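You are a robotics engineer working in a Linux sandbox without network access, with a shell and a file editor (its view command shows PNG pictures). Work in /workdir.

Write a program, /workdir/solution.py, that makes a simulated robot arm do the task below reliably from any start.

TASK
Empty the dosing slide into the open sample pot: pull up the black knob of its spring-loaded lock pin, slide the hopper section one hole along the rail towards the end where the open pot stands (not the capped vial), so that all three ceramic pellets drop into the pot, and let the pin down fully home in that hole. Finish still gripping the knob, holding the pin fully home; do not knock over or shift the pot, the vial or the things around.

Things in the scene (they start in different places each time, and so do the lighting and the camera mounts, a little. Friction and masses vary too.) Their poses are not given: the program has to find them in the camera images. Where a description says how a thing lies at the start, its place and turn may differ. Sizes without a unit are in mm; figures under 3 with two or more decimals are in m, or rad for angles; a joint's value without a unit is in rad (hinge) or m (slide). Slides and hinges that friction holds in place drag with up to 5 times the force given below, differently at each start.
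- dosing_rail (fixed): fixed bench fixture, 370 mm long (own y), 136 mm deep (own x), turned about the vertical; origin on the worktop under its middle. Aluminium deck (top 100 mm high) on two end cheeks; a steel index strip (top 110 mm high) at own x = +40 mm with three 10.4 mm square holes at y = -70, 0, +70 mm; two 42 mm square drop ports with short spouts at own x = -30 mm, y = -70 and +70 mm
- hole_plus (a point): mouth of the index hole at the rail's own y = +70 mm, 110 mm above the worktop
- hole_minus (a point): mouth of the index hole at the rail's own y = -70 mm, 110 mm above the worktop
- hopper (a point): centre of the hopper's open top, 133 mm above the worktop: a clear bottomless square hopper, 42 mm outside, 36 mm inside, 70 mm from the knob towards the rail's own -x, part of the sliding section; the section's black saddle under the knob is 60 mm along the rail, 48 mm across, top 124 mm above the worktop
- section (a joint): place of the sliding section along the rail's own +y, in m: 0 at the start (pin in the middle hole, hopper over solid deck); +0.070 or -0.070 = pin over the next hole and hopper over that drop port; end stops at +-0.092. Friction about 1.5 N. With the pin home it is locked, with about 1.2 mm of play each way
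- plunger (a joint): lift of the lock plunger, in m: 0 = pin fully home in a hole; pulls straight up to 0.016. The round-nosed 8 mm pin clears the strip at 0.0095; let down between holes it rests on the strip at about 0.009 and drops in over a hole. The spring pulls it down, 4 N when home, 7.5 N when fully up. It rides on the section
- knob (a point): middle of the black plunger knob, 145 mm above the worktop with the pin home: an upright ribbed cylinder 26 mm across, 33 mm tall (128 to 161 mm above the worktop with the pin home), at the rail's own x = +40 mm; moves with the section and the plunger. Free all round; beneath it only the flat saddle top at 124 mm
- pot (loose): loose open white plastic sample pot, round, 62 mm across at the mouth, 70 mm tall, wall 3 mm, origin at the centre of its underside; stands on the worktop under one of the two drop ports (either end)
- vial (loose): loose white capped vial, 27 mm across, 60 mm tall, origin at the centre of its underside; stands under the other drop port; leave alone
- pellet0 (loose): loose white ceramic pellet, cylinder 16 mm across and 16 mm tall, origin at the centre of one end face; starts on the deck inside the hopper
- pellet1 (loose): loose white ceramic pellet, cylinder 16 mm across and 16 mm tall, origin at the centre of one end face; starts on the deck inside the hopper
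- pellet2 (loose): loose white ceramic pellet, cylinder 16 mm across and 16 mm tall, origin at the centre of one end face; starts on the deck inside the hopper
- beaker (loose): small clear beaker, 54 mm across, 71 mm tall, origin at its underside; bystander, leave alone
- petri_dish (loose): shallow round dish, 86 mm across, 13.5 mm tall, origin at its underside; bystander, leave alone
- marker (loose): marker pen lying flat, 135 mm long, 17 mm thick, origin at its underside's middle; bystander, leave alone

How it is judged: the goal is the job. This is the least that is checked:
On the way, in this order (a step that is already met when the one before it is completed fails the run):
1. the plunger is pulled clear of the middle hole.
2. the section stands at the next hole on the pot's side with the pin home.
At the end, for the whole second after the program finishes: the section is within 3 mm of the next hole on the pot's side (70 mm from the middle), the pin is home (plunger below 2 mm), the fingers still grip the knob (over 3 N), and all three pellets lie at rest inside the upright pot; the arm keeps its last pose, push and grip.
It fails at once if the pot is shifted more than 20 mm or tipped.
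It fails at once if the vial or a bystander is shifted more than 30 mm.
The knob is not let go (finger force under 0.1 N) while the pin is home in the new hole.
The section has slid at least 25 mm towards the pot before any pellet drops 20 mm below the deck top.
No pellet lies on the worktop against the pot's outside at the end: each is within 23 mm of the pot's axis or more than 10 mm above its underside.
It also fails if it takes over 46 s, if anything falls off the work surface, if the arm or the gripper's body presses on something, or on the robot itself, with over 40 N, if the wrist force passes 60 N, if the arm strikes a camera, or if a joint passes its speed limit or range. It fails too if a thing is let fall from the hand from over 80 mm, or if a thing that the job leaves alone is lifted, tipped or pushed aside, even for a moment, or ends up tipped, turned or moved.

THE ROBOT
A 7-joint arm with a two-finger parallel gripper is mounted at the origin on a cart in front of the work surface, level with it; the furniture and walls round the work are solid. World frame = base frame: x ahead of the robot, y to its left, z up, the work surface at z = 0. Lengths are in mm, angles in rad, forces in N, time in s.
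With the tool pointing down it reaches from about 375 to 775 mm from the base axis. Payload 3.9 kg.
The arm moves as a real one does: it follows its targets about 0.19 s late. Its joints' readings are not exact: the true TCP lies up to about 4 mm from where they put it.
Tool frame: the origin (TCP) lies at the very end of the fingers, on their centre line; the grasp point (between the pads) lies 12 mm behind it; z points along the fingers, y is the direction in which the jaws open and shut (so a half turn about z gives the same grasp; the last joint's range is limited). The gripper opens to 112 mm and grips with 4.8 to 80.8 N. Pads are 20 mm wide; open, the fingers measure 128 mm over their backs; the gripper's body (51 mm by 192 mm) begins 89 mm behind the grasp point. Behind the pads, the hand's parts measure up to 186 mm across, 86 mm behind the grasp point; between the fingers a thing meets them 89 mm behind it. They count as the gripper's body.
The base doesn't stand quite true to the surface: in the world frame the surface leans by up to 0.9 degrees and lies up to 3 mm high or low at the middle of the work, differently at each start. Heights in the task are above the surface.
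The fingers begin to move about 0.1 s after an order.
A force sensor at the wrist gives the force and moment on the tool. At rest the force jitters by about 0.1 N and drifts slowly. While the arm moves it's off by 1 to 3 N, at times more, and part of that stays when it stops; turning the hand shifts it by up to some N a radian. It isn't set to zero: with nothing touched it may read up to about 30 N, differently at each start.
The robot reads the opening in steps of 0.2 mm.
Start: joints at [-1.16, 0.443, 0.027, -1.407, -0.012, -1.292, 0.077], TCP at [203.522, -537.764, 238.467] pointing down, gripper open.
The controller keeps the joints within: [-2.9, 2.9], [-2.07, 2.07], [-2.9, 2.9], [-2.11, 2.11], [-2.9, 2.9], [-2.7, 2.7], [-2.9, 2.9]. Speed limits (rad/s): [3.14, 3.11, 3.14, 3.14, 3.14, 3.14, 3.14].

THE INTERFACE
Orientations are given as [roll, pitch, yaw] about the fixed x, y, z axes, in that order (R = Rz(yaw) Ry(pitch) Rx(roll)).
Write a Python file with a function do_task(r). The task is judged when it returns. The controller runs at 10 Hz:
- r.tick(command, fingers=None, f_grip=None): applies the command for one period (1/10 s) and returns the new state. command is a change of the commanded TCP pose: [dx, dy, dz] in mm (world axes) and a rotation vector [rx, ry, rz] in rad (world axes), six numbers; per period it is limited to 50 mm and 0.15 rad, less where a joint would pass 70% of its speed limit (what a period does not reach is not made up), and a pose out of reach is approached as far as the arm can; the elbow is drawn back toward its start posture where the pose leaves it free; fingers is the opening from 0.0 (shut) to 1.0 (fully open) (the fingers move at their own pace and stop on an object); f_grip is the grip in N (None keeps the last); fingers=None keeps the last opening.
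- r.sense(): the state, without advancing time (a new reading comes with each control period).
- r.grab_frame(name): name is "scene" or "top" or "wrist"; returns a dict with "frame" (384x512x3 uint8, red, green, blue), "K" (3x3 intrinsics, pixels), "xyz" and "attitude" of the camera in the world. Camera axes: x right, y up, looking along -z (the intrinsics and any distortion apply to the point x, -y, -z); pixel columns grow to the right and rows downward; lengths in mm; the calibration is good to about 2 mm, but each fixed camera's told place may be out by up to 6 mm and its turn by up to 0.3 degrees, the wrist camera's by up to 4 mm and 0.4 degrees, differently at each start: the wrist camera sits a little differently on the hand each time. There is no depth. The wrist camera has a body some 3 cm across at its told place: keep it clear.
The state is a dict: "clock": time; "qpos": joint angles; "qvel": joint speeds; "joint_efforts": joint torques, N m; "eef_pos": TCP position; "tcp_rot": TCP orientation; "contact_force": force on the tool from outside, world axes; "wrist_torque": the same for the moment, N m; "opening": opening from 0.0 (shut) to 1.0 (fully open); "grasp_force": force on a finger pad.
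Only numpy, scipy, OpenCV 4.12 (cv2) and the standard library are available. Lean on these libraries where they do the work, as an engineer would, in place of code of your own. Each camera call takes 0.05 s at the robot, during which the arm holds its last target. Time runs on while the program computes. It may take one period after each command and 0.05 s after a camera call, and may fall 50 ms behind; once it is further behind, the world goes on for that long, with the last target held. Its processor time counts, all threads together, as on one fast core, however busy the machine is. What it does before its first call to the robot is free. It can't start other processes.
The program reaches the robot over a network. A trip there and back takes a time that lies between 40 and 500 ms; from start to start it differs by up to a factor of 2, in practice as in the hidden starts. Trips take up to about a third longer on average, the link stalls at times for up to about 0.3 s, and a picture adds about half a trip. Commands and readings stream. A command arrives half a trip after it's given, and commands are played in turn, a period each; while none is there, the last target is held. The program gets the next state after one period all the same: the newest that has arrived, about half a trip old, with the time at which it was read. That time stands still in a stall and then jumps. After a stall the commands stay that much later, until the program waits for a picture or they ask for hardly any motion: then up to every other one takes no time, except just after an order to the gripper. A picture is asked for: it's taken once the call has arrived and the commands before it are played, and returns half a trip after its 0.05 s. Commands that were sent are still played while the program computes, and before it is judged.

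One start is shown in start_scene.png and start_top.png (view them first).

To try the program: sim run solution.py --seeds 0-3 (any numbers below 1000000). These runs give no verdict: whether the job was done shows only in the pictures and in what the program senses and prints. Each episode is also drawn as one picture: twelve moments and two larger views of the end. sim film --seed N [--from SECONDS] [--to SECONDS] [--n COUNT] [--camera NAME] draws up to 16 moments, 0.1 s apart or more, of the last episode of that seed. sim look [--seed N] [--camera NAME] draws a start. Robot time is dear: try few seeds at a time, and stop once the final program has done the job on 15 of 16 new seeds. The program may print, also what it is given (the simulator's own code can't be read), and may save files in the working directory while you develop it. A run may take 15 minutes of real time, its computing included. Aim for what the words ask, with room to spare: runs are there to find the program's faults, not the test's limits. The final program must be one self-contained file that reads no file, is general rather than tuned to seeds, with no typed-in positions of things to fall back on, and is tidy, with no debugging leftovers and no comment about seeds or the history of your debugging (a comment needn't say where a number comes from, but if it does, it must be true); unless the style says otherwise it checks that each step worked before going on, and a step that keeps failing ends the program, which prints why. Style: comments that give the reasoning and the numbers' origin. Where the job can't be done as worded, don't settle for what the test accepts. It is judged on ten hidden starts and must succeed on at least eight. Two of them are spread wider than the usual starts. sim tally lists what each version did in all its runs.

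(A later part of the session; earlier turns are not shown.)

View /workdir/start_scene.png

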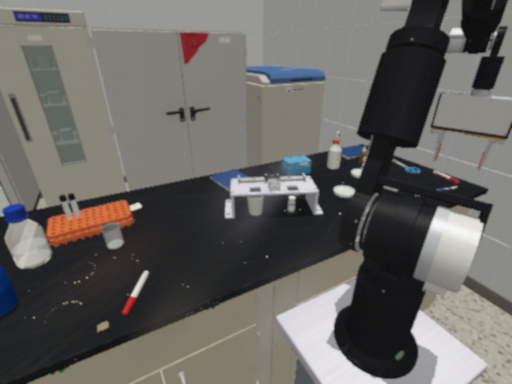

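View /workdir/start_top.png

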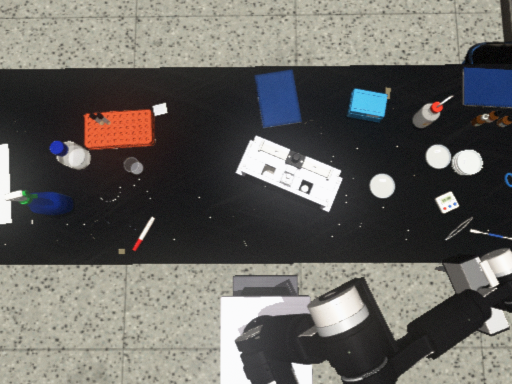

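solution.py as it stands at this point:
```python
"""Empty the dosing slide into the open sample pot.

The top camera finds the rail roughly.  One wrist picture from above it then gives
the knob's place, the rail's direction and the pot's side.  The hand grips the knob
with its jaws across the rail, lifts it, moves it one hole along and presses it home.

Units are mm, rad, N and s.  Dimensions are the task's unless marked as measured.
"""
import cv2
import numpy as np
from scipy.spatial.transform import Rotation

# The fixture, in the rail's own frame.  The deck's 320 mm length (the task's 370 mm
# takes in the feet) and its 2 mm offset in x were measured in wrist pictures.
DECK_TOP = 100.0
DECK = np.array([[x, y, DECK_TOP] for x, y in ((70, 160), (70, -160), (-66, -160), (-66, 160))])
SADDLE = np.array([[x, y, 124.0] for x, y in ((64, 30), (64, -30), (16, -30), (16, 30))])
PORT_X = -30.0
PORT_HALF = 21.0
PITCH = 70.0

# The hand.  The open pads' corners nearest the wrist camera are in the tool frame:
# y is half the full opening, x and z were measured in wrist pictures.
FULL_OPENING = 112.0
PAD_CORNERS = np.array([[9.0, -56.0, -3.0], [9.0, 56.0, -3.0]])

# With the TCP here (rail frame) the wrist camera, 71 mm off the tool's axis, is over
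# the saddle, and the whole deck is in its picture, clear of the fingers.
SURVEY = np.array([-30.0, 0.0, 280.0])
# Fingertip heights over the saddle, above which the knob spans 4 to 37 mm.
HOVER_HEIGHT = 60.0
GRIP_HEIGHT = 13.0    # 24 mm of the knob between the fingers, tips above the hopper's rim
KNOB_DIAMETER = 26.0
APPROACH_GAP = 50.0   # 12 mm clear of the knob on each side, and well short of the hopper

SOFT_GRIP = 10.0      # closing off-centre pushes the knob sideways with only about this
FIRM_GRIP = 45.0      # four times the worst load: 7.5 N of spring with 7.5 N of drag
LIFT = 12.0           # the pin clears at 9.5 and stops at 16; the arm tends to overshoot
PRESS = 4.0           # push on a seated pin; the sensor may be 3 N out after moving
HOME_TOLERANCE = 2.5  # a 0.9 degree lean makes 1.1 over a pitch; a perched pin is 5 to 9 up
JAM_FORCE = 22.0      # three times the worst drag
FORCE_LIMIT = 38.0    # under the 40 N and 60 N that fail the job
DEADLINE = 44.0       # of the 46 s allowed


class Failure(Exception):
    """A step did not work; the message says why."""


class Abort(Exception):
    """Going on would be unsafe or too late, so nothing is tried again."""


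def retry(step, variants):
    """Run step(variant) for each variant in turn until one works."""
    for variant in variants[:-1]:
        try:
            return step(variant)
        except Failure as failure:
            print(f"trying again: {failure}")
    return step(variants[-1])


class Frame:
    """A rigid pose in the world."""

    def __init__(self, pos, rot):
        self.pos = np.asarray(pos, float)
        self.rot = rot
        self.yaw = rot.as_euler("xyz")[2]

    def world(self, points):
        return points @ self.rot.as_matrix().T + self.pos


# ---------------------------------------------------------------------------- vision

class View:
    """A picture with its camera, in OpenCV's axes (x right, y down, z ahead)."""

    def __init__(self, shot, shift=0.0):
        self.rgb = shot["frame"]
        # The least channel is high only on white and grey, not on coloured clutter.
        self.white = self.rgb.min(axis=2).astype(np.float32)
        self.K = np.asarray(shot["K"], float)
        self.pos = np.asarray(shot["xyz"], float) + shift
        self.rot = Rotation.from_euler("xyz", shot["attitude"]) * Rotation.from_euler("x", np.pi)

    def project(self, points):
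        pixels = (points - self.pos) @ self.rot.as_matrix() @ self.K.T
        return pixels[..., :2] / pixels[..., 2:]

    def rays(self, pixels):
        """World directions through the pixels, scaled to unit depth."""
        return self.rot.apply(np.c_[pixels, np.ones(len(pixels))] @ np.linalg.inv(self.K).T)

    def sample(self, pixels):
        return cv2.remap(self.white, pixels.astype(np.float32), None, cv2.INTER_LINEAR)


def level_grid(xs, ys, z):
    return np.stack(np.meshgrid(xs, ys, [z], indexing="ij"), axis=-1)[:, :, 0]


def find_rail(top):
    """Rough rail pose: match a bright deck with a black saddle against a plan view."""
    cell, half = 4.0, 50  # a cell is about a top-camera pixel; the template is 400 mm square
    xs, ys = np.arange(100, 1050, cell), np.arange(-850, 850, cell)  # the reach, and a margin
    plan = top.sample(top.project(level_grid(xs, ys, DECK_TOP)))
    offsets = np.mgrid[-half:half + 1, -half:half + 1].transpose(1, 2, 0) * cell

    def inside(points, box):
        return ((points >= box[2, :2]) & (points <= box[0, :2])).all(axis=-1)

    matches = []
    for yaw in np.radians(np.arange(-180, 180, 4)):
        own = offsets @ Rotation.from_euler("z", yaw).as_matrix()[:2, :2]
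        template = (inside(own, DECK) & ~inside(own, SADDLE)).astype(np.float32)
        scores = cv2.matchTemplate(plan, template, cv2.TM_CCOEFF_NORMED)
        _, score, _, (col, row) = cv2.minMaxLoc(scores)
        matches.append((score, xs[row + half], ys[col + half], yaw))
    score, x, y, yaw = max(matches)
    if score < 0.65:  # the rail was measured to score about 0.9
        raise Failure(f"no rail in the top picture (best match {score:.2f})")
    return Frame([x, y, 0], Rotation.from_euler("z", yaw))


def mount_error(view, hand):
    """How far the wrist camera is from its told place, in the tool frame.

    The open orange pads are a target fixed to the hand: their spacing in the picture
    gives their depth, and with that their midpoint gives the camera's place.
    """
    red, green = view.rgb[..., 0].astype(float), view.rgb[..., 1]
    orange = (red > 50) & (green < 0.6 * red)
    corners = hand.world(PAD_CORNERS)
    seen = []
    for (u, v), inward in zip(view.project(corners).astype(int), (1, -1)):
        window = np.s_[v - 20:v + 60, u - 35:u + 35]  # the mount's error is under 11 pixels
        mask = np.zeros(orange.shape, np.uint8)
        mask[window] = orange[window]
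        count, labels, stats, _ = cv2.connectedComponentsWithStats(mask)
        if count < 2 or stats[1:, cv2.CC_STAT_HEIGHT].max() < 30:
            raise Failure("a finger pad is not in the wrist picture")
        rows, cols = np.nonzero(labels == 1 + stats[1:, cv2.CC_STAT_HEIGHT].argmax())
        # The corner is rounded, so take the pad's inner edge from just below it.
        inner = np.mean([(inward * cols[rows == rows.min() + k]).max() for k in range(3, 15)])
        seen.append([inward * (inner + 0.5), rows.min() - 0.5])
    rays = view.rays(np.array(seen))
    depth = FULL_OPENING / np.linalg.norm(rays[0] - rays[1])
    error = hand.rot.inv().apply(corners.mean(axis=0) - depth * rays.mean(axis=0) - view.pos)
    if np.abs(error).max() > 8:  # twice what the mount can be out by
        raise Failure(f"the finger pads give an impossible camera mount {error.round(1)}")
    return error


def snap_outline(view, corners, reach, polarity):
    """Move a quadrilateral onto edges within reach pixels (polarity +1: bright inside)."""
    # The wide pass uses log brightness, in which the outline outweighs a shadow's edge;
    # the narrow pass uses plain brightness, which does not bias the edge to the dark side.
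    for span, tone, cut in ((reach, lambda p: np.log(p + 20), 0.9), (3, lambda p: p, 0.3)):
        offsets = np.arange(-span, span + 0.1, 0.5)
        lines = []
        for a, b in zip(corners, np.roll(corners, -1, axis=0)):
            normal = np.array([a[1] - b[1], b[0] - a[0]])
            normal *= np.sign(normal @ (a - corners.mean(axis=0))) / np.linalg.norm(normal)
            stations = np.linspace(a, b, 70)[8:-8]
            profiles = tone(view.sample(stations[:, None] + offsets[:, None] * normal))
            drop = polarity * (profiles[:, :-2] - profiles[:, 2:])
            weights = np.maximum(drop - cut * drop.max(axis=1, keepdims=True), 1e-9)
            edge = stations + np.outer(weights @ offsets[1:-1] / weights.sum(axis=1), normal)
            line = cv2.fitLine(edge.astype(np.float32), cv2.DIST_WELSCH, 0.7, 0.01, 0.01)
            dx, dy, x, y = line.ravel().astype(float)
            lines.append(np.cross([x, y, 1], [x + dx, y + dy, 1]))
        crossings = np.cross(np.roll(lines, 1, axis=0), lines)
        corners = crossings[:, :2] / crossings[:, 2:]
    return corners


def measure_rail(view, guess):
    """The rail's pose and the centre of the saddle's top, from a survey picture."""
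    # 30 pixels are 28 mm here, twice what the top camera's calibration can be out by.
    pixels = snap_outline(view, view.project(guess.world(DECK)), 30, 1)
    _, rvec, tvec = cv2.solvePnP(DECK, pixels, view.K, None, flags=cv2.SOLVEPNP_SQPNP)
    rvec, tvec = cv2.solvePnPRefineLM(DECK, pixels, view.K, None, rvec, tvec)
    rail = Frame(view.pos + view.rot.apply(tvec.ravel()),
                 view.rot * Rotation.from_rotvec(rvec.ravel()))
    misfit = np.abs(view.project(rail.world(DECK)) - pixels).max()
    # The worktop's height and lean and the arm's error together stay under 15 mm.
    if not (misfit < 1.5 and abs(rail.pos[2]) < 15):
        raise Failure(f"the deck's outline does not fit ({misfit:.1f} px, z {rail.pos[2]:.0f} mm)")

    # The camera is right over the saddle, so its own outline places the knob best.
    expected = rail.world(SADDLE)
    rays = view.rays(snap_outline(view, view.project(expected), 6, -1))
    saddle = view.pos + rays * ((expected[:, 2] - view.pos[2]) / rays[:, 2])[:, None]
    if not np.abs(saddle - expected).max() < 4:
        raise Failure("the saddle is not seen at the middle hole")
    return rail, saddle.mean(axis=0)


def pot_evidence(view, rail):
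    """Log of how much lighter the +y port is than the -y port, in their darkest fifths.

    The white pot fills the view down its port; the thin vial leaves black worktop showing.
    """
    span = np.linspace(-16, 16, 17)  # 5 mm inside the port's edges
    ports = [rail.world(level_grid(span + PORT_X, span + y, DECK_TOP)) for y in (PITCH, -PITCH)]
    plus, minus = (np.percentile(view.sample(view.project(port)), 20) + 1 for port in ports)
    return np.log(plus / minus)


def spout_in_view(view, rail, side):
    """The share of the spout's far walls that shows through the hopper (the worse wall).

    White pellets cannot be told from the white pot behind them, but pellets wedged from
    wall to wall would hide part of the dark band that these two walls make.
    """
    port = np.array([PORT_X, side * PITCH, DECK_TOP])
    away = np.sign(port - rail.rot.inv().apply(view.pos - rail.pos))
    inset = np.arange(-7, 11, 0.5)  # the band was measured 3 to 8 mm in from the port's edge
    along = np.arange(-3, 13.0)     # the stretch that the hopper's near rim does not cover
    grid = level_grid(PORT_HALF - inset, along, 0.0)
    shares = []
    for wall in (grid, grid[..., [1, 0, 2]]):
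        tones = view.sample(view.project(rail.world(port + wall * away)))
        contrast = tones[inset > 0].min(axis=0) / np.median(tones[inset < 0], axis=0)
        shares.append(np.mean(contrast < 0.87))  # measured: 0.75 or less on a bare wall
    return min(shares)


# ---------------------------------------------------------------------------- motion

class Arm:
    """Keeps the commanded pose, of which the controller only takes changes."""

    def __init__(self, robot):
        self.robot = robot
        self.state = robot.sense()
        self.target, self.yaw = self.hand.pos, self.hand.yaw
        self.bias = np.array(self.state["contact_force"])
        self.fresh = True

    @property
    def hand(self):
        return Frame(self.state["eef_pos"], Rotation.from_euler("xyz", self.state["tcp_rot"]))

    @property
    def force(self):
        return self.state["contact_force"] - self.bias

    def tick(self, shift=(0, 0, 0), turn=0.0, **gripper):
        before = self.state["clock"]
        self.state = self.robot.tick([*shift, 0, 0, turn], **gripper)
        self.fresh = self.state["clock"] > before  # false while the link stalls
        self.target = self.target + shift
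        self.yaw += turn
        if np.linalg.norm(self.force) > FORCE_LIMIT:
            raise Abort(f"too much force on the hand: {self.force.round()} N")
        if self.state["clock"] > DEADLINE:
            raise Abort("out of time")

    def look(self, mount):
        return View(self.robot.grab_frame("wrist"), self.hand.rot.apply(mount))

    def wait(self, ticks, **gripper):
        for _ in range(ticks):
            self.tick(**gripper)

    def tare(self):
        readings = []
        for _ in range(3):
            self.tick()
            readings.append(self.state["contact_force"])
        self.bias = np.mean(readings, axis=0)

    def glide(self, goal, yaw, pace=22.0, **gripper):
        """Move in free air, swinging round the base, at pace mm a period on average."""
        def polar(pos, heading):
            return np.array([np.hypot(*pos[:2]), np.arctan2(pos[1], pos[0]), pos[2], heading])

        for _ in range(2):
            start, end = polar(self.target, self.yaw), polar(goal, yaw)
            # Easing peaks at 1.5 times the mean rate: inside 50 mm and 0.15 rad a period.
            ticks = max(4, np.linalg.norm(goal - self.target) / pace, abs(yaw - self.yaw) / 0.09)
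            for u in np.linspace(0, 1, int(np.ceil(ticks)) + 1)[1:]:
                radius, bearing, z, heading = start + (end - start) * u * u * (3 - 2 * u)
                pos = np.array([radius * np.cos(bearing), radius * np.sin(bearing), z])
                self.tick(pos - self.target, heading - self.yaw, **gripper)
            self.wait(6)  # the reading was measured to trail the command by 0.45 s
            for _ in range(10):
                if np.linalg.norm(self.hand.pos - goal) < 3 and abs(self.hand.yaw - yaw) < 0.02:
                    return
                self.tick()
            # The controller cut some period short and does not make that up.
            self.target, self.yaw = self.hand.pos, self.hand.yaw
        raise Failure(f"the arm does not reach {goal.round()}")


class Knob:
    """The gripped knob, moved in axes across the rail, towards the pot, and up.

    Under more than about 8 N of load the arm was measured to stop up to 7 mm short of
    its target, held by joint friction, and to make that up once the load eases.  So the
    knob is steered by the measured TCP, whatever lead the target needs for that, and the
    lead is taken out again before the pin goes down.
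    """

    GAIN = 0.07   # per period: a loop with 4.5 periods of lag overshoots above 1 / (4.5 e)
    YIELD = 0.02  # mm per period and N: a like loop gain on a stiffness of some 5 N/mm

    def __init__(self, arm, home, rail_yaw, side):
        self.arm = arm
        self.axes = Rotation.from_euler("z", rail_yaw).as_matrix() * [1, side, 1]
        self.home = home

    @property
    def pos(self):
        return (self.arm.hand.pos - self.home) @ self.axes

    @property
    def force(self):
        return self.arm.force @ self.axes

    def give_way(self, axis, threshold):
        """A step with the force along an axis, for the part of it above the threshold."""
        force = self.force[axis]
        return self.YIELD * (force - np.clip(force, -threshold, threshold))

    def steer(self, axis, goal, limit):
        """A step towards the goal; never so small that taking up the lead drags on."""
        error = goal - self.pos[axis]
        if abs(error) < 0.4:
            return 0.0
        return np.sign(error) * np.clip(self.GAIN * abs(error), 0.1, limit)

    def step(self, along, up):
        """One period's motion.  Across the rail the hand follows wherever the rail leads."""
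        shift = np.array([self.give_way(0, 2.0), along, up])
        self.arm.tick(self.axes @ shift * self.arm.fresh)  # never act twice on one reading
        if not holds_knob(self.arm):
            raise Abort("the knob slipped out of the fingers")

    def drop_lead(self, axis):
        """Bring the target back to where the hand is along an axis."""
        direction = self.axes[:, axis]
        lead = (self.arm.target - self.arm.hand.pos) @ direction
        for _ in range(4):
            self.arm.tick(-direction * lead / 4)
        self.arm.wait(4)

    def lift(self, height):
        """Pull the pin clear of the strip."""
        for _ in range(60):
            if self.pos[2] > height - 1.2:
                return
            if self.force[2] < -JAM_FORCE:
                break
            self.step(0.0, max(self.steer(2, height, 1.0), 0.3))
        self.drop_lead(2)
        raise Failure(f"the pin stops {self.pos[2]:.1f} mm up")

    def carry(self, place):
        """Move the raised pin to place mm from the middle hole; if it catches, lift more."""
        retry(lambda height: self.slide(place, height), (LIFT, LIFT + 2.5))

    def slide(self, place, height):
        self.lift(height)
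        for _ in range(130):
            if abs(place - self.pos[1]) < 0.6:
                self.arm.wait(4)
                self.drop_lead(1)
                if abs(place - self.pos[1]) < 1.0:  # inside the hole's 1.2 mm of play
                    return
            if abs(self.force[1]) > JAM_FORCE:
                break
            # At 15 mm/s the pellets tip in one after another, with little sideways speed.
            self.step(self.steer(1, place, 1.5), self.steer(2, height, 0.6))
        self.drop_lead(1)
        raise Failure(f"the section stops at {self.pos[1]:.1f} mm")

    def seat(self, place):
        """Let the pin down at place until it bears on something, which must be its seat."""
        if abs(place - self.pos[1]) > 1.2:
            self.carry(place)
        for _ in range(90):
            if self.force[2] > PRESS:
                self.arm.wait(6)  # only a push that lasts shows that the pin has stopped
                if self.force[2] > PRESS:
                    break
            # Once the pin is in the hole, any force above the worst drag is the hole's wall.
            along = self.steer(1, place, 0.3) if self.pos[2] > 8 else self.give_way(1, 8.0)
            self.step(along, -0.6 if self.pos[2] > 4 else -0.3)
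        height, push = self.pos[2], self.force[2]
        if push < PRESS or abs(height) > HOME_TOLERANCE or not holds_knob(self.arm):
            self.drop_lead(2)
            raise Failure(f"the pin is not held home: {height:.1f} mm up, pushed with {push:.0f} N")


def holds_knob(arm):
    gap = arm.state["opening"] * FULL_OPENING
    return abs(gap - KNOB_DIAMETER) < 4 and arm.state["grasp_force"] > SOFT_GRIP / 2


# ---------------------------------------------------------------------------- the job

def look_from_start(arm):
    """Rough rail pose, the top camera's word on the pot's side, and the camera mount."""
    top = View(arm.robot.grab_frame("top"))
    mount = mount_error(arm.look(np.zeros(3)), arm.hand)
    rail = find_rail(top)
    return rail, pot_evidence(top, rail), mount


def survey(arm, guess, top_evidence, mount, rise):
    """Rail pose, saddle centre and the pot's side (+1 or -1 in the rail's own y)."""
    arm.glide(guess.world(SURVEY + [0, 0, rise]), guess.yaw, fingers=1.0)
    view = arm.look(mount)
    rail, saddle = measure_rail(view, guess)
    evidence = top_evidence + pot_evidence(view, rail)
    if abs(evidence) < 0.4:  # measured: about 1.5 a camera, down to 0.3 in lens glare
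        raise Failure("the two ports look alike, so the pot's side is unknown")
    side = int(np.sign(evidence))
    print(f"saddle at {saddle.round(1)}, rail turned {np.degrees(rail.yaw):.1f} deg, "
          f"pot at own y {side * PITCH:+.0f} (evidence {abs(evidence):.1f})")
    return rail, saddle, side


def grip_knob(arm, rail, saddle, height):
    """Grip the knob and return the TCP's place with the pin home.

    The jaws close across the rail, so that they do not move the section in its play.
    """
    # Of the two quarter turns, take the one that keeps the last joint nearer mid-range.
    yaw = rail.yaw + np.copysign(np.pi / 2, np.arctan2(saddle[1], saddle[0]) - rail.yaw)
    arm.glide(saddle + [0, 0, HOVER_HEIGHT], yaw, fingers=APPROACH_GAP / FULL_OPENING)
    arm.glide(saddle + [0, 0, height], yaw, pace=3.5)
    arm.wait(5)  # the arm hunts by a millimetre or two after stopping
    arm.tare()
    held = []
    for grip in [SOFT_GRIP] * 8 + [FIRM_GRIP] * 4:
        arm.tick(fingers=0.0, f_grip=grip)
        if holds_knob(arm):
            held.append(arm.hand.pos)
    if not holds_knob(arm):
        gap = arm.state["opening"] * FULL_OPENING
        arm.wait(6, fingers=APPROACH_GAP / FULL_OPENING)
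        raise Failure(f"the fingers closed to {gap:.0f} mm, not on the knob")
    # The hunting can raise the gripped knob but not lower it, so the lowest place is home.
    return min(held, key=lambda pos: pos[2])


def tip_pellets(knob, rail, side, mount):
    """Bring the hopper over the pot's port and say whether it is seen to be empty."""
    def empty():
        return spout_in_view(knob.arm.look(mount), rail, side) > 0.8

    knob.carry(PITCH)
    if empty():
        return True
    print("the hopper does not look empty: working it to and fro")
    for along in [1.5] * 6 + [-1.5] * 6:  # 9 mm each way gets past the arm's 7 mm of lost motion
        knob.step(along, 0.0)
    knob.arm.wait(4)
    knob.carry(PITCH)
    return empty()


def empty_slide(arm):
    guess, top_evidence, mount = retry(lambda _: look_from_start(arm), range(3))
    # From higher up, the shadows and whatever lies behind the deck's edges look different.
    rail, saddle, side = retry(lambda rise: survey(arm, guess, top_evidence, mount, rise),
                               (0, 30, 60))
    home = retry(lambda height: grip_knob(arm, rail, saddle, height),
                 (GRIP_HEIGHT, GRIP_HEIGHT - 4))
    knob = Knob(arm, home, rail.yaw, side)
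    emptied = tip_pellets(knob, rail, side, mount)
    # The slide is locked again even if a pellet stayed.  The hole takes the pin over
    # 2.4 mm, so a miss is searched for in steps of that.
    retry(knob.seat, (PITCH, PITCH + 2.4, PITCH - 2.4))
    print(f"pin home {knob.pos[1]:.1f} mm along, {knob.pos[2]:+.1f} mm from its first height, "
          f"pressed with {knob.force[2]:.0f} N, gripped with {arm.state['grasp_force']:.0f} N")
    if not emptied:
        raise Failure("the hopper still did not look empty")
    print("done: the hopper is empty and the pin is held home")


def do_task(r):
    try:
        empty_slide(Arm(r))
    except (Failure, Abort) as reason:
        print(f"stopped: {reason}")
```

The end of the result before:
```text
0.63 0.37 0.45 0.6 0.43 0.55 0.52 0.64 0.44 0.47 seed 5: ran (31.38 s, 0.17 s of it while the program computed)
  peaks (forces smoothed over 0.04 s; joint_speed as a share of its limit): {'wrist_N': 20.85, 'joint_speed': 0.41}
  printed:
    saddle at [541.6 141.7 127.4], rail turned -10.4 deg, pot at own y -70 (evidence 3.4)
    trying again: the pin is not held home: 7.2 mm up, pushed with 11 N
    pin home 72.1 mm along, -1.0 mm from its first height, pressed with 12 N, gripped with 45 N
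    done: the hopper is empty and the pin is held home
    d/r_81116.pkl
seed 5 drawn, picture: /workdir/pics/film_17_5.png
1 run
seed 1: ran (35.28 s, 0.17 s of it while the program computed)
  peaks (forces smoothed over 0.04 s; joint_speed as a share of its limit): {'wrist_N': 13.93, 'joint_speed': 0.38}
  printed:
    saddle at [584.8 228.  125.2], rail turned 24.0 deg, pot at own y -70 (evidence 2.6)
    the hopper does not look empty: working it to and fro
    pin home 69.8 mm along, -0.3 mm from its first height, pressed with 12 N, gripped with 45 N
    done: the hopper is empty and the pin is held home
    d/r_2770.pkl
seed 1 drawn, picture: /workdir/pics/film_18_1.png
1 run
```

```bash
cd /workdir; sed -i 's/# measured: 0.75 or less on a bare wall/# measured: at most 0.65 on a bare wall/' solution.py; sed -n '215,470p' solution.py; awk 'length>100' solution.py; sim run solution.py --seeds 200-207
```

```text

    White pellets cannot be told from the white pot behind them, but pellets wedged from
    wall to wall would hide part of the dark band that these two walls make.
    """
    port = np.array([PORT_X, side * PITCH, DECK_TOP])
    away = np.sign(port - rail.rot.inv().apply(view.pos - rail.pos))
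    inset = np.arange(-7, 11, 0.5)  # the band was measured 3 to 8 mm in from the port's edge
    along = np.arange(-3, 13.0)     # the stretch that the hopper's near rim does not cover
    grid = level_grid(PORT_HALF - inset, along, 0.0)
    shares = []
    for wall in (grid, grid[..., [1, 0, 2]]):
        tones = view.sample(view.project(rail.world(port + wall * away)))
        contrast = tones[inset > 0].min(axis=0) / np.median(tones[inset < 0], axis=0)
        shares.append(np.mean(contrast < 0.87))  # measured: at most 0.65 on a bare wall
    return min(shares)


# ---------------------------------------------------------------------------- motion

class Arm:
    """Keeps the commanded pose, of which the controller only takes changes."""

    def __init__(self, robot):
        self.robot = robot
        self.state = robot.sense()
        self.target, self.yaw = self.hand.pos, self.hand.yaw
        self.bias = np.array(self.state["contact_force"])
        self.fresh = True

    @property
    def hand(self):
        return Frame(self.state["eef_pos"], Rotation.from_euler("xyz", self.state["tcp_rot"]))

    @property
    def force(self):
        return self.state["contact_force"] - self.bias

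    def tick(self, shift=(0, 0, 0), turn=0.0, **gripper):
        before = self.state["clock"]
        self.state = self.robot.tick([*shift, 0, 0, turn], **gripper)
        self.fresh = self.state["clock"] > before  # false while the link stalls
        self.target = self.target + shift
        self.yaw += turn
        if np.linalg.norm(self.force) > FORCE_LIMIT:
            raise Abort(f"too much force on the hand: {self.force.round()} N")
        if self.state["clock"] > DEADLINE:
            raise Abort("out of time")

    def look(self, mount):
        return View(self.robot.grab_frame("wrist"), self.hand.rot.apply(mount))

    def wait(self, ticks, **gripper):
        for _ in range(ticks):
            self.tick(**gripper)

    def tare(self):
        readings = []
        for _ in range(3):
            self.tick()
            readings.append(self.state["contact_force"])
        self.bias = np.mean(readings, axis=0)

    def glide(self, goal, yaw, pace=22.0, **gripper):
        """Move in free air, swinging round the base, at pace mm a period on average."""
        def polar(pos, heading):
            return np.array([np.hypot(*pos[:2]), np.arctan2(pos[1], pos[0]), pos[2], heading])

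        for _ in range(2):
            start, end = polar(self.target, self.yaw), polar(goal, yaw)
            # Easing peaks at 1.5 times the mean rate: inside 50 mm and 0.15 rad a period.
            ticks = max(4, np.linalg.norm(goal - self.target) / pace, abs(yaw - self.yaw) / 0.09)
            for u in np.linspace(0, 1, int(np.ceil(ticks)) + 1)[1:]:
                radius, bearing, z, heading = start + (end - start) * u * u * (3 - 2 * u)
                pos = np.array([radius * np.cos(bearing), radius * np.sin(bearing), z])
                self.tick(pos - self.target, heading - self.yaw, **gripper)
            self.wait(6)  # the reading was measured to trail the command by 0.45 s
            for _ in range(10):
                if np.linalg.norm(self.hand.pos - goal) < 3 and abs(self.hand.yaw - yaw) < 0.02:
                    return
                self.tick()
            # The controller cut some period short and does not make that up.
            self.target, self.yaw = self.hand.pos, self.hand.yaw
        raise Failure(f"the arm does not reach {goal.round()}")


class Knob:
    """The gripped knob, moved in axes across the rail, towards the pot, and up.

    Under more than about 8 N of load the arm was measured to stop up to 7 mm short of
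    its target, held by joint friction, and to make that up once the load eases.  So the
    knob is steered by the measured TCP, whatever lead the target needs for that, and the
    lead is taken out again before the pin goes down.
    """

    GAIN = 0.07   # per period: a loop with 4.5 periods of lag overshoots above 1 / (4.5 e)
    YIELD = 0.02  # mm per period and N: a like loop gain on a stiffness of some 5 N/mm

    def __init__(self, arm, home, rail_yaw, side):
        self.arm = arm
        self.axes = Rotation.from_euler("z", rail_yaw).as_matrix() * [1, side, 1]
        self.home = home

    @property
    def pos(self):
        return (self.arm.hand.pos - self.home) @ self.axes

    @property
    def force(self):
        return self.arm.force @ self.axes

    def give_way(self, axis, threshold):
        """A step with the force along an axis, for the part of it above the threshold."""
        force = self.force[axis]
        return self.YIELD * (force - np.clip(force, -threshold, threshold))

    def steer(self, axis, goal, limit):
        """A step towards the goal; never so small that taking up the lead drags on."""
        error = goal - self.pos[axis]
        if abs(error) < 0.4:
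            return 0.0
        return np.sign(error) * np.clip(self.GAIN * abs(error), 0.1, limit)

    def step(self, along, up):
        """One period's motion.  Across the rail the hand follows wherever the rail leads."""
        shift = np.array([self.give_way(0, 2.0), along, up])
        self.arm.tick(self.axes @ shift * self.arm.fresh)  # never act twice on one reading
        if not holds_knob(self.arm):
            raise Abort("the knob slipped out of the fingers")

    def drop_lead(self, axis):
        """Bring the target back to where the hand is along an axis."""
        direction = self.axes[:, axis]
        lead = (self.arm.target - self.arm.hand.pos) @ direction
        for _ in range(4):
            self.arm.tick(-direction * lead / 4)
        self.arm.wait(4)

    def lift(self, height):
        """Pull the pin clear of the strip."""
        for _ in range(60):
            if self.pos[2] > height - 1.2:
                return
            if self.force[2] < -JAM_FORCE:
                break
            self.step(0.0, max(self.steer(2, height, 1.0), 0.3))
        self.drop_lead(2)
        raise Failure(f"the pin stops {self.pos[2]:.1f} mm up")

    def carry(self, place):
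        """Move the raised pin to place mm from the middle hole; if it catches, lift more."""
        retry(lambda height: self.slide(place, height), (LIFT, LIFT + 2.5))

    def slide(self, place, height):
        self.lift(height)
        for _ in range(130):
            if abs(place - self.pos[1]) < 0.6:
                self.arm.wait(4)
                self.drop_lead(1)
                if abs(place - self.pos[1]) < 1.0:  # inside the hole's 1.2 mm of play
                    return
            if abs(self.force[1]) > JAM_FORCE:
                break
            # At 15 mm/s the pellets tip in one after another, with little sideways speed.
            self.step(self.steer(1, place, 1.5), self.steer(2, height, 0.6))
        self.drop_lead(1)
        raise Failure(f"the section stops at {self.pos[1]:.1f} mm")

    def seat(self, place):
        """Let the pin down at place until it bears on something, which must be its seat."""
        if abs(place - self.pos[1]) > 1.2:
            self.carry(place)
        for _ in range(90):
            if self.force[2] > PRESS:
                self.arm.wait(6)  # only a push that lasts shows that the pin has stopped
                if self.force[2] > PRESS:
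                    break
            # Once the pin is in the hole, any force above the worst drag is the hole's wall.
            along = self.steer(1, place, 0.3) if self.pos[2] > 8 else self.give_way(1, 8.0)
            self.step(along, -0.6 if self.pos[2] > 4 else -0.3)
        height, push = self.pos[2], self.force[2]
        if push < PRESS or abs(height) > HOME_TOLERANCE or not holds_knob(self.arm):
            self.drop_lead(2)
            raise Failure(f"the pin is not held home: {height:.1f} mm up, pushed with {push:.0f} N")


def holds_knob(arm):
    gap = arm.state["opening"] * FULL_OPENING
    return abs(gap - KNOB_DIAMETER) < 4 and arm.state["grasp_force"] > SOFT_GRIP / 2


# ---------------------------------------------------------------------------- the job

def look_from_start(arm):
    """Rough rail pose, the top camera's word on the pot's side, and the camera mount."""
    top = View(arm.robot.grab_frame("top"))
    mount = mount_error(arm.look(np.zeros(3)), arm.hand)
    rail = find_rail(top)
    return rail, pot_evidence(top, rail), mount


def survey(arm, guess, top_evidence, mount, rise):
    """Rail pose, saddle centre and the pot's side (+1 or -1 in the rail's own y)."""
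    arm.glide(guess.world(SURVEY + [0, 0, rise]), guess.yaw, fingers=1.0)
    view = arm.look(mount)
    rail, saddle = measure_rail(view, guess)
    evidence = top_evidence + pot_evidence(view, rail)
    if abs(evidence) < 0.4:  # measured: about 1.5 a camera, down to 0.3 in lens glare
        raise Failure("the two ports look alike, so the pot's side is unknown")
    side = int(np.sign(evidence))
    print(f"saddle at {saddle.round(1)}, rail turned {np.degrees(rail.yaw):.1f} deg, "
          f"pot at own y {side * PITCH:+.0f} (evidence {abs(evidence):.1f})")
    return rail, saddle, side


def grip_knob(arm, rail, saddle, height):
    """Grip the knob and return the TCP's place with the pin home.

    The jaws close across the rail, so that they do not move the section in its play.
    """
    # Of the two quarter turns, take the one that keeps the last joint nearer mid-range.
    yaw = rail.yaw + np.copysign(np.pi / 2, np.arctan2(saddle[1], saddle[0]) - rail.yaw)
    arm.glide(saddle + [0, 0, HOVER_HEIGHT], yaw, fingers=APPROACH_GAP / FULL_OPENING)
    arm.glide(saddle + [0, 0, height], yaw, pace=3.5)
    arm.wait(5)  # the arm hunts by a millimetre or two after stopping
    arm.tare()
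    held = []
    for grip in [SOFT_GRIP] * 8 + [FIRM_GRIP] * 4:
        arm.tick(fingers=0.0, f_grip=grip)
        if holds_knob(arm):
            held.append(arm.hand.pos)
    if not holds_knob(arm):
        gap = arm.state["opening"] * FULL_OPENING
        arm.wait(6, fingers=APPROACH_GAP / FULL_OPENING)
        raise Failure(f"the fingers closed to {gap:.0f} mm, not on the knob")
    # The hunting can raise the gripped knob but not lower it, so the lowest place is home.
    return min(held, key=lambda pos: pos[2])


def tip_pellets(knob, rail, side, mount):
    """Bring the hopper over the pot's port and say whether it is seen to be empty."""
    def empty():
        return spout_in_view(knob.arm.look(mount), rail, side) > 0.8

    knob.carry(PITCH)
    if empty():
        return True
    print("the hopper does not look empty: working it to and fro")
    for along in [1.5] * 6 + [-1.5] * 6:  # 9 mm each way gets past the arm's 7 mm of lost motion
        knob.step(along, 0.0)
    knob.arm.wait(4)
    knob.carry(PITCH)
    return empty()


def empty_slide(arm):
    guess, top_evidence, mount = retry(lambda _: look_from_start(arm), range(3))
seed 200: ran (26.54 s, 0.12 s of it while the program computed)
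  peaks (forces smoothed over 0.04 s; joint_speed as a share of its limit): {'wrist_N': 10.15, 'joint_speed': 0.4}
  printed:
    saddle at [626.5  88.  129.5], rail turned -15.5 deg, pot at own y +70 (evidence 3.1)
    pin home 69.4 mm along, +0.2 mm from its first height, pressed with 9 N, gripped with 45 N
    done: the hopper is empty and the pin is held home
seed 201: ran (25.27 s, 0.12 s of it while the program computed)
  peaks (forces smoothed over 0.04 s; joint_speed as a share of its limit): {'wrist_N': 12.42, 'joint_speed': 0.38}
  printed:
    saddle at [596.1 -18.2 124.2], rail turned 5.2 deg, pot at own y +70 (evidence 3.3)
    pin home 69.2 mm along, +0.4 mm from its first height, pressed with 10 N, gripped with 45 N
    done: the hopper is empty and the pin is held home
seed 202: ran (27.85 s, 0.12 s of it while the program computed)
  peaks (forces smoothed over 0.04 s; joint_speed as a share of its limit): {'wrist_N': 14.76, 'joint_speed': 0.4}
  printed:
    saddle at [663.8   9.7 124.4], rail turned 10.5 deg, pot at own y +70 (evidence 3.4)
    pin home 70.7 mm along, +0.2 mm from its first height, pressed with 13 N, gripped with 45 N
    done: the hopper is empty and the pin is held home
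seed 203: ran (26.72 s, 0.12 s of it while the program computed)
  peaks (forces smoothed over 0.04 s; joint_speed as a share of its limit): {'wrist_N': 14.39, 'joint_speed': 0.39}
  printed:
    saddle at [626.7 -68.  129.9], rail turned -13.1 deg, pot at own y +70 (evidence 2.8)
    pin home 69.9 mm along, -0.5 mm from its first height, pressed with 14 N, gripped with 45 N
    done: the hopper is empty and the pin is held home
seed 204: ran (27.16 s, 0.12 s of it while the program computed)
  peaks (forces smoothed over 0.04 s; joint_speed as a share of its limit): {'wrist_N': 13.71, 'joint_speed': 0.41}
  printed:
    saddle at [679.7 100.4 129.2], rail turned -13.2 deg, pot at own y +70 (evidence 3.5)
    pin home 69.4 mm along, +0.4 mm from its first height, pressed with 10 N, gripped with 45 N
    done: the hopper is empty and the pin is held home
seed 205: ran (27.07 s, 0.12 s of it while the program computed)
  peaks (forces smoothed over 0.04 s; joint_speed as a share of its limit): {'wrist_N': 13.84, 'joint_speed': 0.4}
  printed:
    saddle at [641.2 -28.1 128.1], rail turned -15.4 deg, pot at own y +70 (evidence 3.0)
    pin home 70.6 mm along, +0.3 mm from its first height, pressed with 11 N, gripped with 45 N
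    done: the hopper is empty and the pin is held home
seed 206: ran (26.63 s, 0.12 s of it while the program computed)
  peaks (forces smoothed over 0.04 s; joint_speed as a share of its limit): {'wrist_N': 16.1, 'joint_speed': 0.39}
  printed:
    saddle at [ 584.7 -100.2  125.7], rail turned -8.1 deg, pot at own y -70 (evidence 1.5)
    pin home 70.3 mm along, -0.0 mm from its first height, pressed with 13 N, gripped with 45 N
    done: the hopper is empty and the pin is held home
seed 207: ran (27.54 s, 0.12 s of it while the program computed)
  peaks (forces smoothed over 0.04 s; joint_speed as a share of its limit): {'wrist_N': 15.1, 'joint_speed': 0.38}
  printed:
    saddle at [641.4  49.3 128.2], rail turned 4.4 deg, pot at own y +70 (evidence 3.9)
    pin home 71.5 mm along, -0.0 mm from its first height, pressed with 12 N, gripped with 45 N
    done: the hopper is empty and the pin is held home
seed 200 drawn, picture: /workdir/pics/film_26_200.png
seed 201 drawn, picture: /workdir/pics/film_26_201.png
seed 202 drawn, picture: /workdir/pics/film_26_202.png
seed 203 drawn, picture: /workdir/pics/film_26_203.png
seed 204 drawn, picture: /workdir/pics/film_26_204.png
seed 205 drawn, picture: /workdir/pics/film_26_205.png
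seed 206 drawn, picture: /workdir/pics/film_26_206.png
seed 207 drawn, picture: /workdir/pics/film_26_207.png
8 run
```

```bash
cd /workdir; sim run solution.py --seeds 208-215 | grep -v drawn; python3 -c "
import cv2,glob,numpy as np
for k,rng in enumerate((range(200,208),range(208,216))):
    T=[]
    for s in rng:
        im=cv2.imread(glob.glob(f'pics/film_*_{s}.png')[0])
        sc=cv2.resize(im[450+60:450+170,900+60:900+230],(620,400),interpolation=cv2.INTER_CUBIC)
        t=np.hstack([im[675:1075,60:540],sc,im[700:1100,700:1100]]);cv2.putText(t,str(s),(10,380),0,1,(0,255,255),2);T.append(cv2.resize(t,None,fx=.66,fy=.66,interpolation=cv2.INTER_AREA))
    cv2.imwrite(f'e{k}.png',np.vstack([np.hstack(T[i:i+2]) for i in range(0,8,2)]))
"; sim tally
```

View /workdir/e0.png

View /workdir/e1.png

```text
seed 208: ran (26.42 s, 0.12 s of it while the program computed)
  peaks (forces smoothed over 0.04 s; joint_speed as a share of its limit): {'wrist_N': 11.39, 'joint_speed': 0.38}
  printed:
    saddle at [644.4  82.7 127.8], rail turned 3.0 deg, pot at own y -70 (evidence 2.6)
    pin home 70.1 mm along, -0.4 mm from its first height, pressed with 10 N, gripped with 45 N
    done: the hopper is empty and the pin is held home
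seed 209: ran (26.84 s, 0.12 s of it while the program computed)
  peaks (forces smoothed over 0.04 s; joint_speed as a share of its limit): {'wrist_N': 15.66, 'joint_speed': 0.4}
  printed:
    saddle at [595.9   3.9 128.3], rail turned -24.3 deg, pot at own y -70 (evidence 2.8)
    pin home 69.6 mm along, +0.4 mm from its first height, pressed with 13 N, gripped with 45 N
    done: the hopper is empty and the pin is held home
seed 210: ran (27.97 s, 0.12 s of it while the program computed)
  peaks (forces smoothed over 0.04 s; joint_speed as a share of its limit): {'wrist_N': 12.4, 'joint_speed': 0.4}
  printed:
    saddle at [631.1 -32.9 126.5], rail turned 7.0 deg, pot at own y +70 (evidence 3.5)
    pin home 70.2 mm along, -0.5 mm from its first height, pressed with 10 N, gripped with 45 N
    done: the hopper is empty and the pin is held home
seed 211: ran (27.75 s, 0.12 s of it while the program computed)
  peaks (forces smoothed over 0.04 s; joint_speed as a share of its limit): {'wrist_N': 14.62, 'joint_speed': 0.38}
  printed:
    saddle at [621.1  93.3 126.3], rail turned 7.9 deg, pot at own y -70 (evidence 2.7)
    pin home 71.6 mm along, -0.5 mm from its first height, pressed with 11 N, gripped with 45 N
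    done: the hopper is empty and the pin is held home
seed 212: ran (27.78 s, 0.12 s of it while the program computed)
  peaks (forces smoothed over 0.04 s; joint_speed as a share of its limit): {'wrist_N': 14.46, 'joint_speed': 0.41}
  printed:
    saddle at [526.  -63.9 129.8], rail turned 15.7 deg, pot at own y +70 (evidence 1.9)
    pin home 69.5 mm along, -0.5 mm from its first height, pressed with 12 N, gripped with 45 N
    done: the hopper is empty and the pin is held home
seed 213: ran (26.16 s, 0.12 s of it while the program computed)
  peaks (forces smoothed over 0.04 s; joint_speed as a share of its limit): {'wrist_N': 11.28, 'joint_speed': 0.39}
  printed:
    saddle at [586.  114.8 128.5], rail turned -4.8 deg, pot at own y +70 (evidence 1.4)
    pin home 69.7 mm along, +0.1 mm from its first height, pressed with 10 N, gripped with 45 N
    done: the hopper is empty and the pin is held home
seed 214: ran (26.55 s, 0.11 s of it while the program computed)
  peaks (forces smoothed over 0.04 s; joint_speed as a share of its limit): {'wrist_N': 10.41, 'joint_speed': 0.39}
  printed:
    saddle at [ 631.  -113.6  127.1], rail turned 21.4 deg, pot at own y +70 (evidence 1.8)
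    pin home 69.5 mm along, +0.4 mm from its first height, pressed with 9 N, gripped with 45 N
    done: the hopper is empty and the pin is held home
seed 215: ran (26.81 s, 0.12 s of it while the program computed)
  peaks (forces smoothed over 0.04 s; joint_speed as a share of its limit): {'wrist_N': 17.04, 'joint_speed': 0.4}
  printed:
    saddle at [ 658.4 -163.8  126.5], rail turned 19.1 deg, pot at own y -70 (evidence 2.9)
    pin home 71.3 mm along, +0.2 mm from its first height, pressed with 9 N, gripped with 45 N
    done: the hopper is empty and the pin is held home
8 run
version 1, probe.py: 1 runs, on seeds 0; peak wrist force 0 N, highest fall 0 mm, largest shift of a thing to be left alone 0 mm
version 2, probe.py: 2 runs, on seeds 0-1; peak wrist force 1 N, highest fall 0 mm, largest shift of a thing to be left alone 0 mm
version 3, probe.py: 1 runs, on seeds 2; peak wrist force 30 N, highest fall 62 mm, largest shift of a thing to be left alone 1 mm
version 4, dbg.py: 4 runs, on seeds 0-3; peak wrist force 22 N, highest fall 73 mm, largest shift of a thing to be left alone 2 mm
version 5, dbg.py: 6 runs, on seeds 4-9; peak wrist force 14 N, highest fall 71 mm, largest shift of a thing to be left alone 2 mm
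version 6, dbg.py: 1 runs, on seeds 5; peak wrist force 19 N, highest fall 59 mm, largest shift of a thing to be left alone 2 mm
version 7, dbg.py: 1 runs, on seeds 1; peak wrist force 13 N, highest fall 63 mm, largest shift of a thing to be left alone 2 mm
version 8, dbg.py: 1 runs, on seeds 5; peak wrist force 21 N, highest fall 59 mm, largest shift of a thing to be left alone 1 mm
version 9, dbg.py: 1 runs, on seeds 1; peak wrist force 14 N, highest fall 63 mm, largest shift of a thing to be left alone 2 mm
version 10, solution.py as it stands: 16 runs, on seeds 200-215; peak wrist force 17 N, highest fall 76 mm, largest shift of a thing to be left alone 2 mm
```

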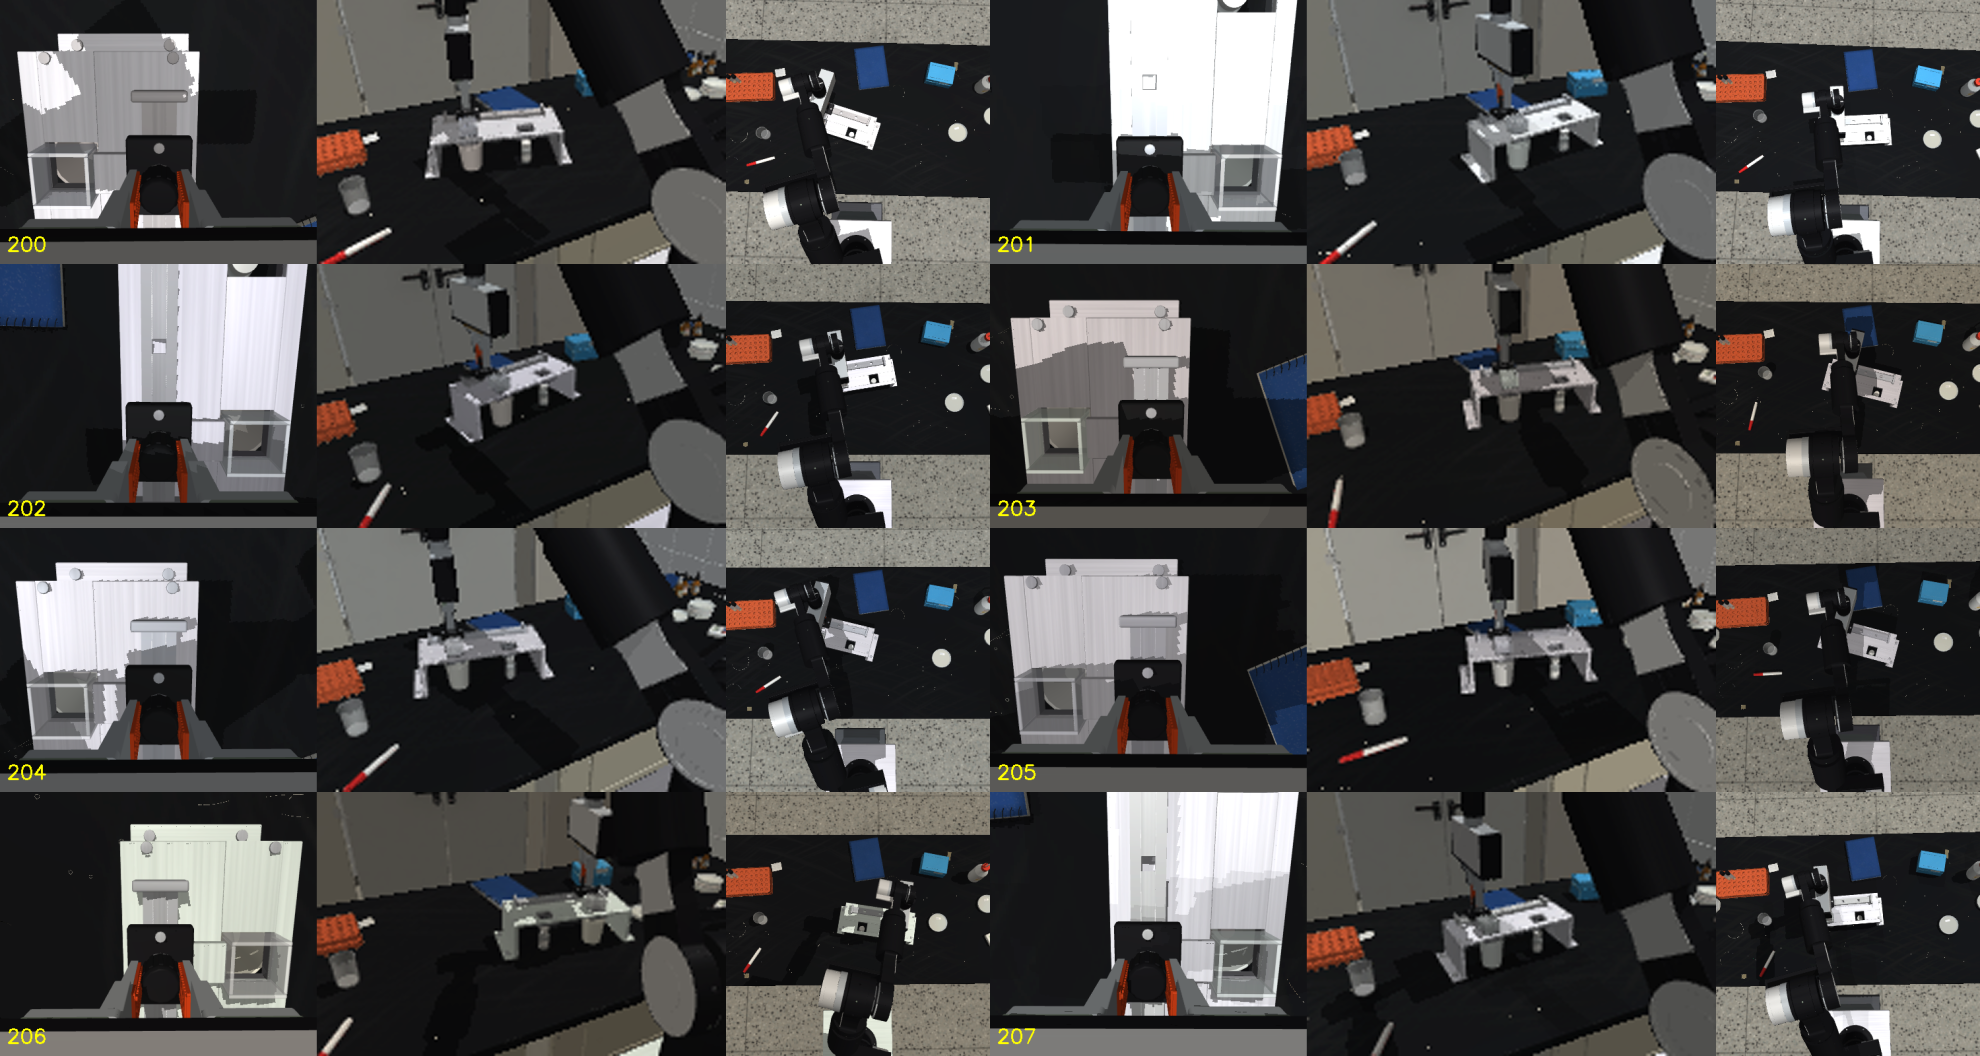

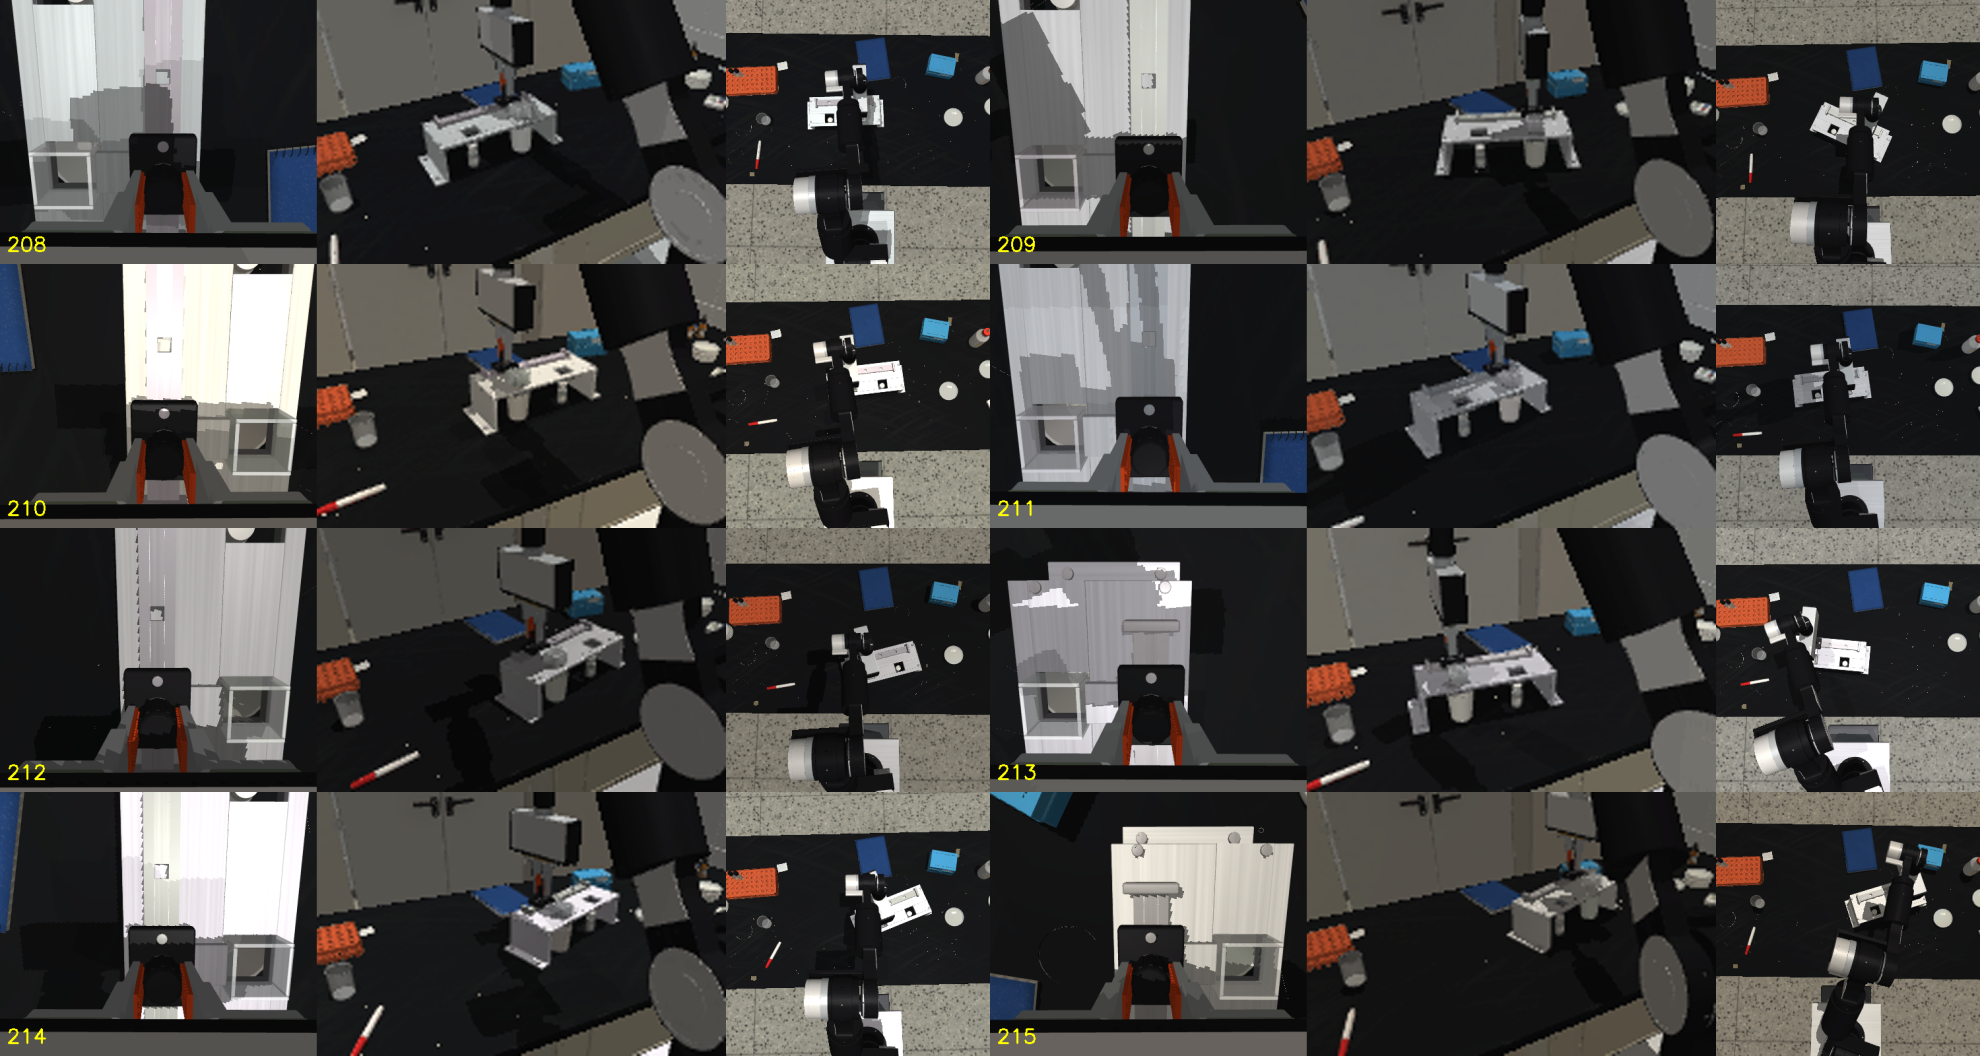

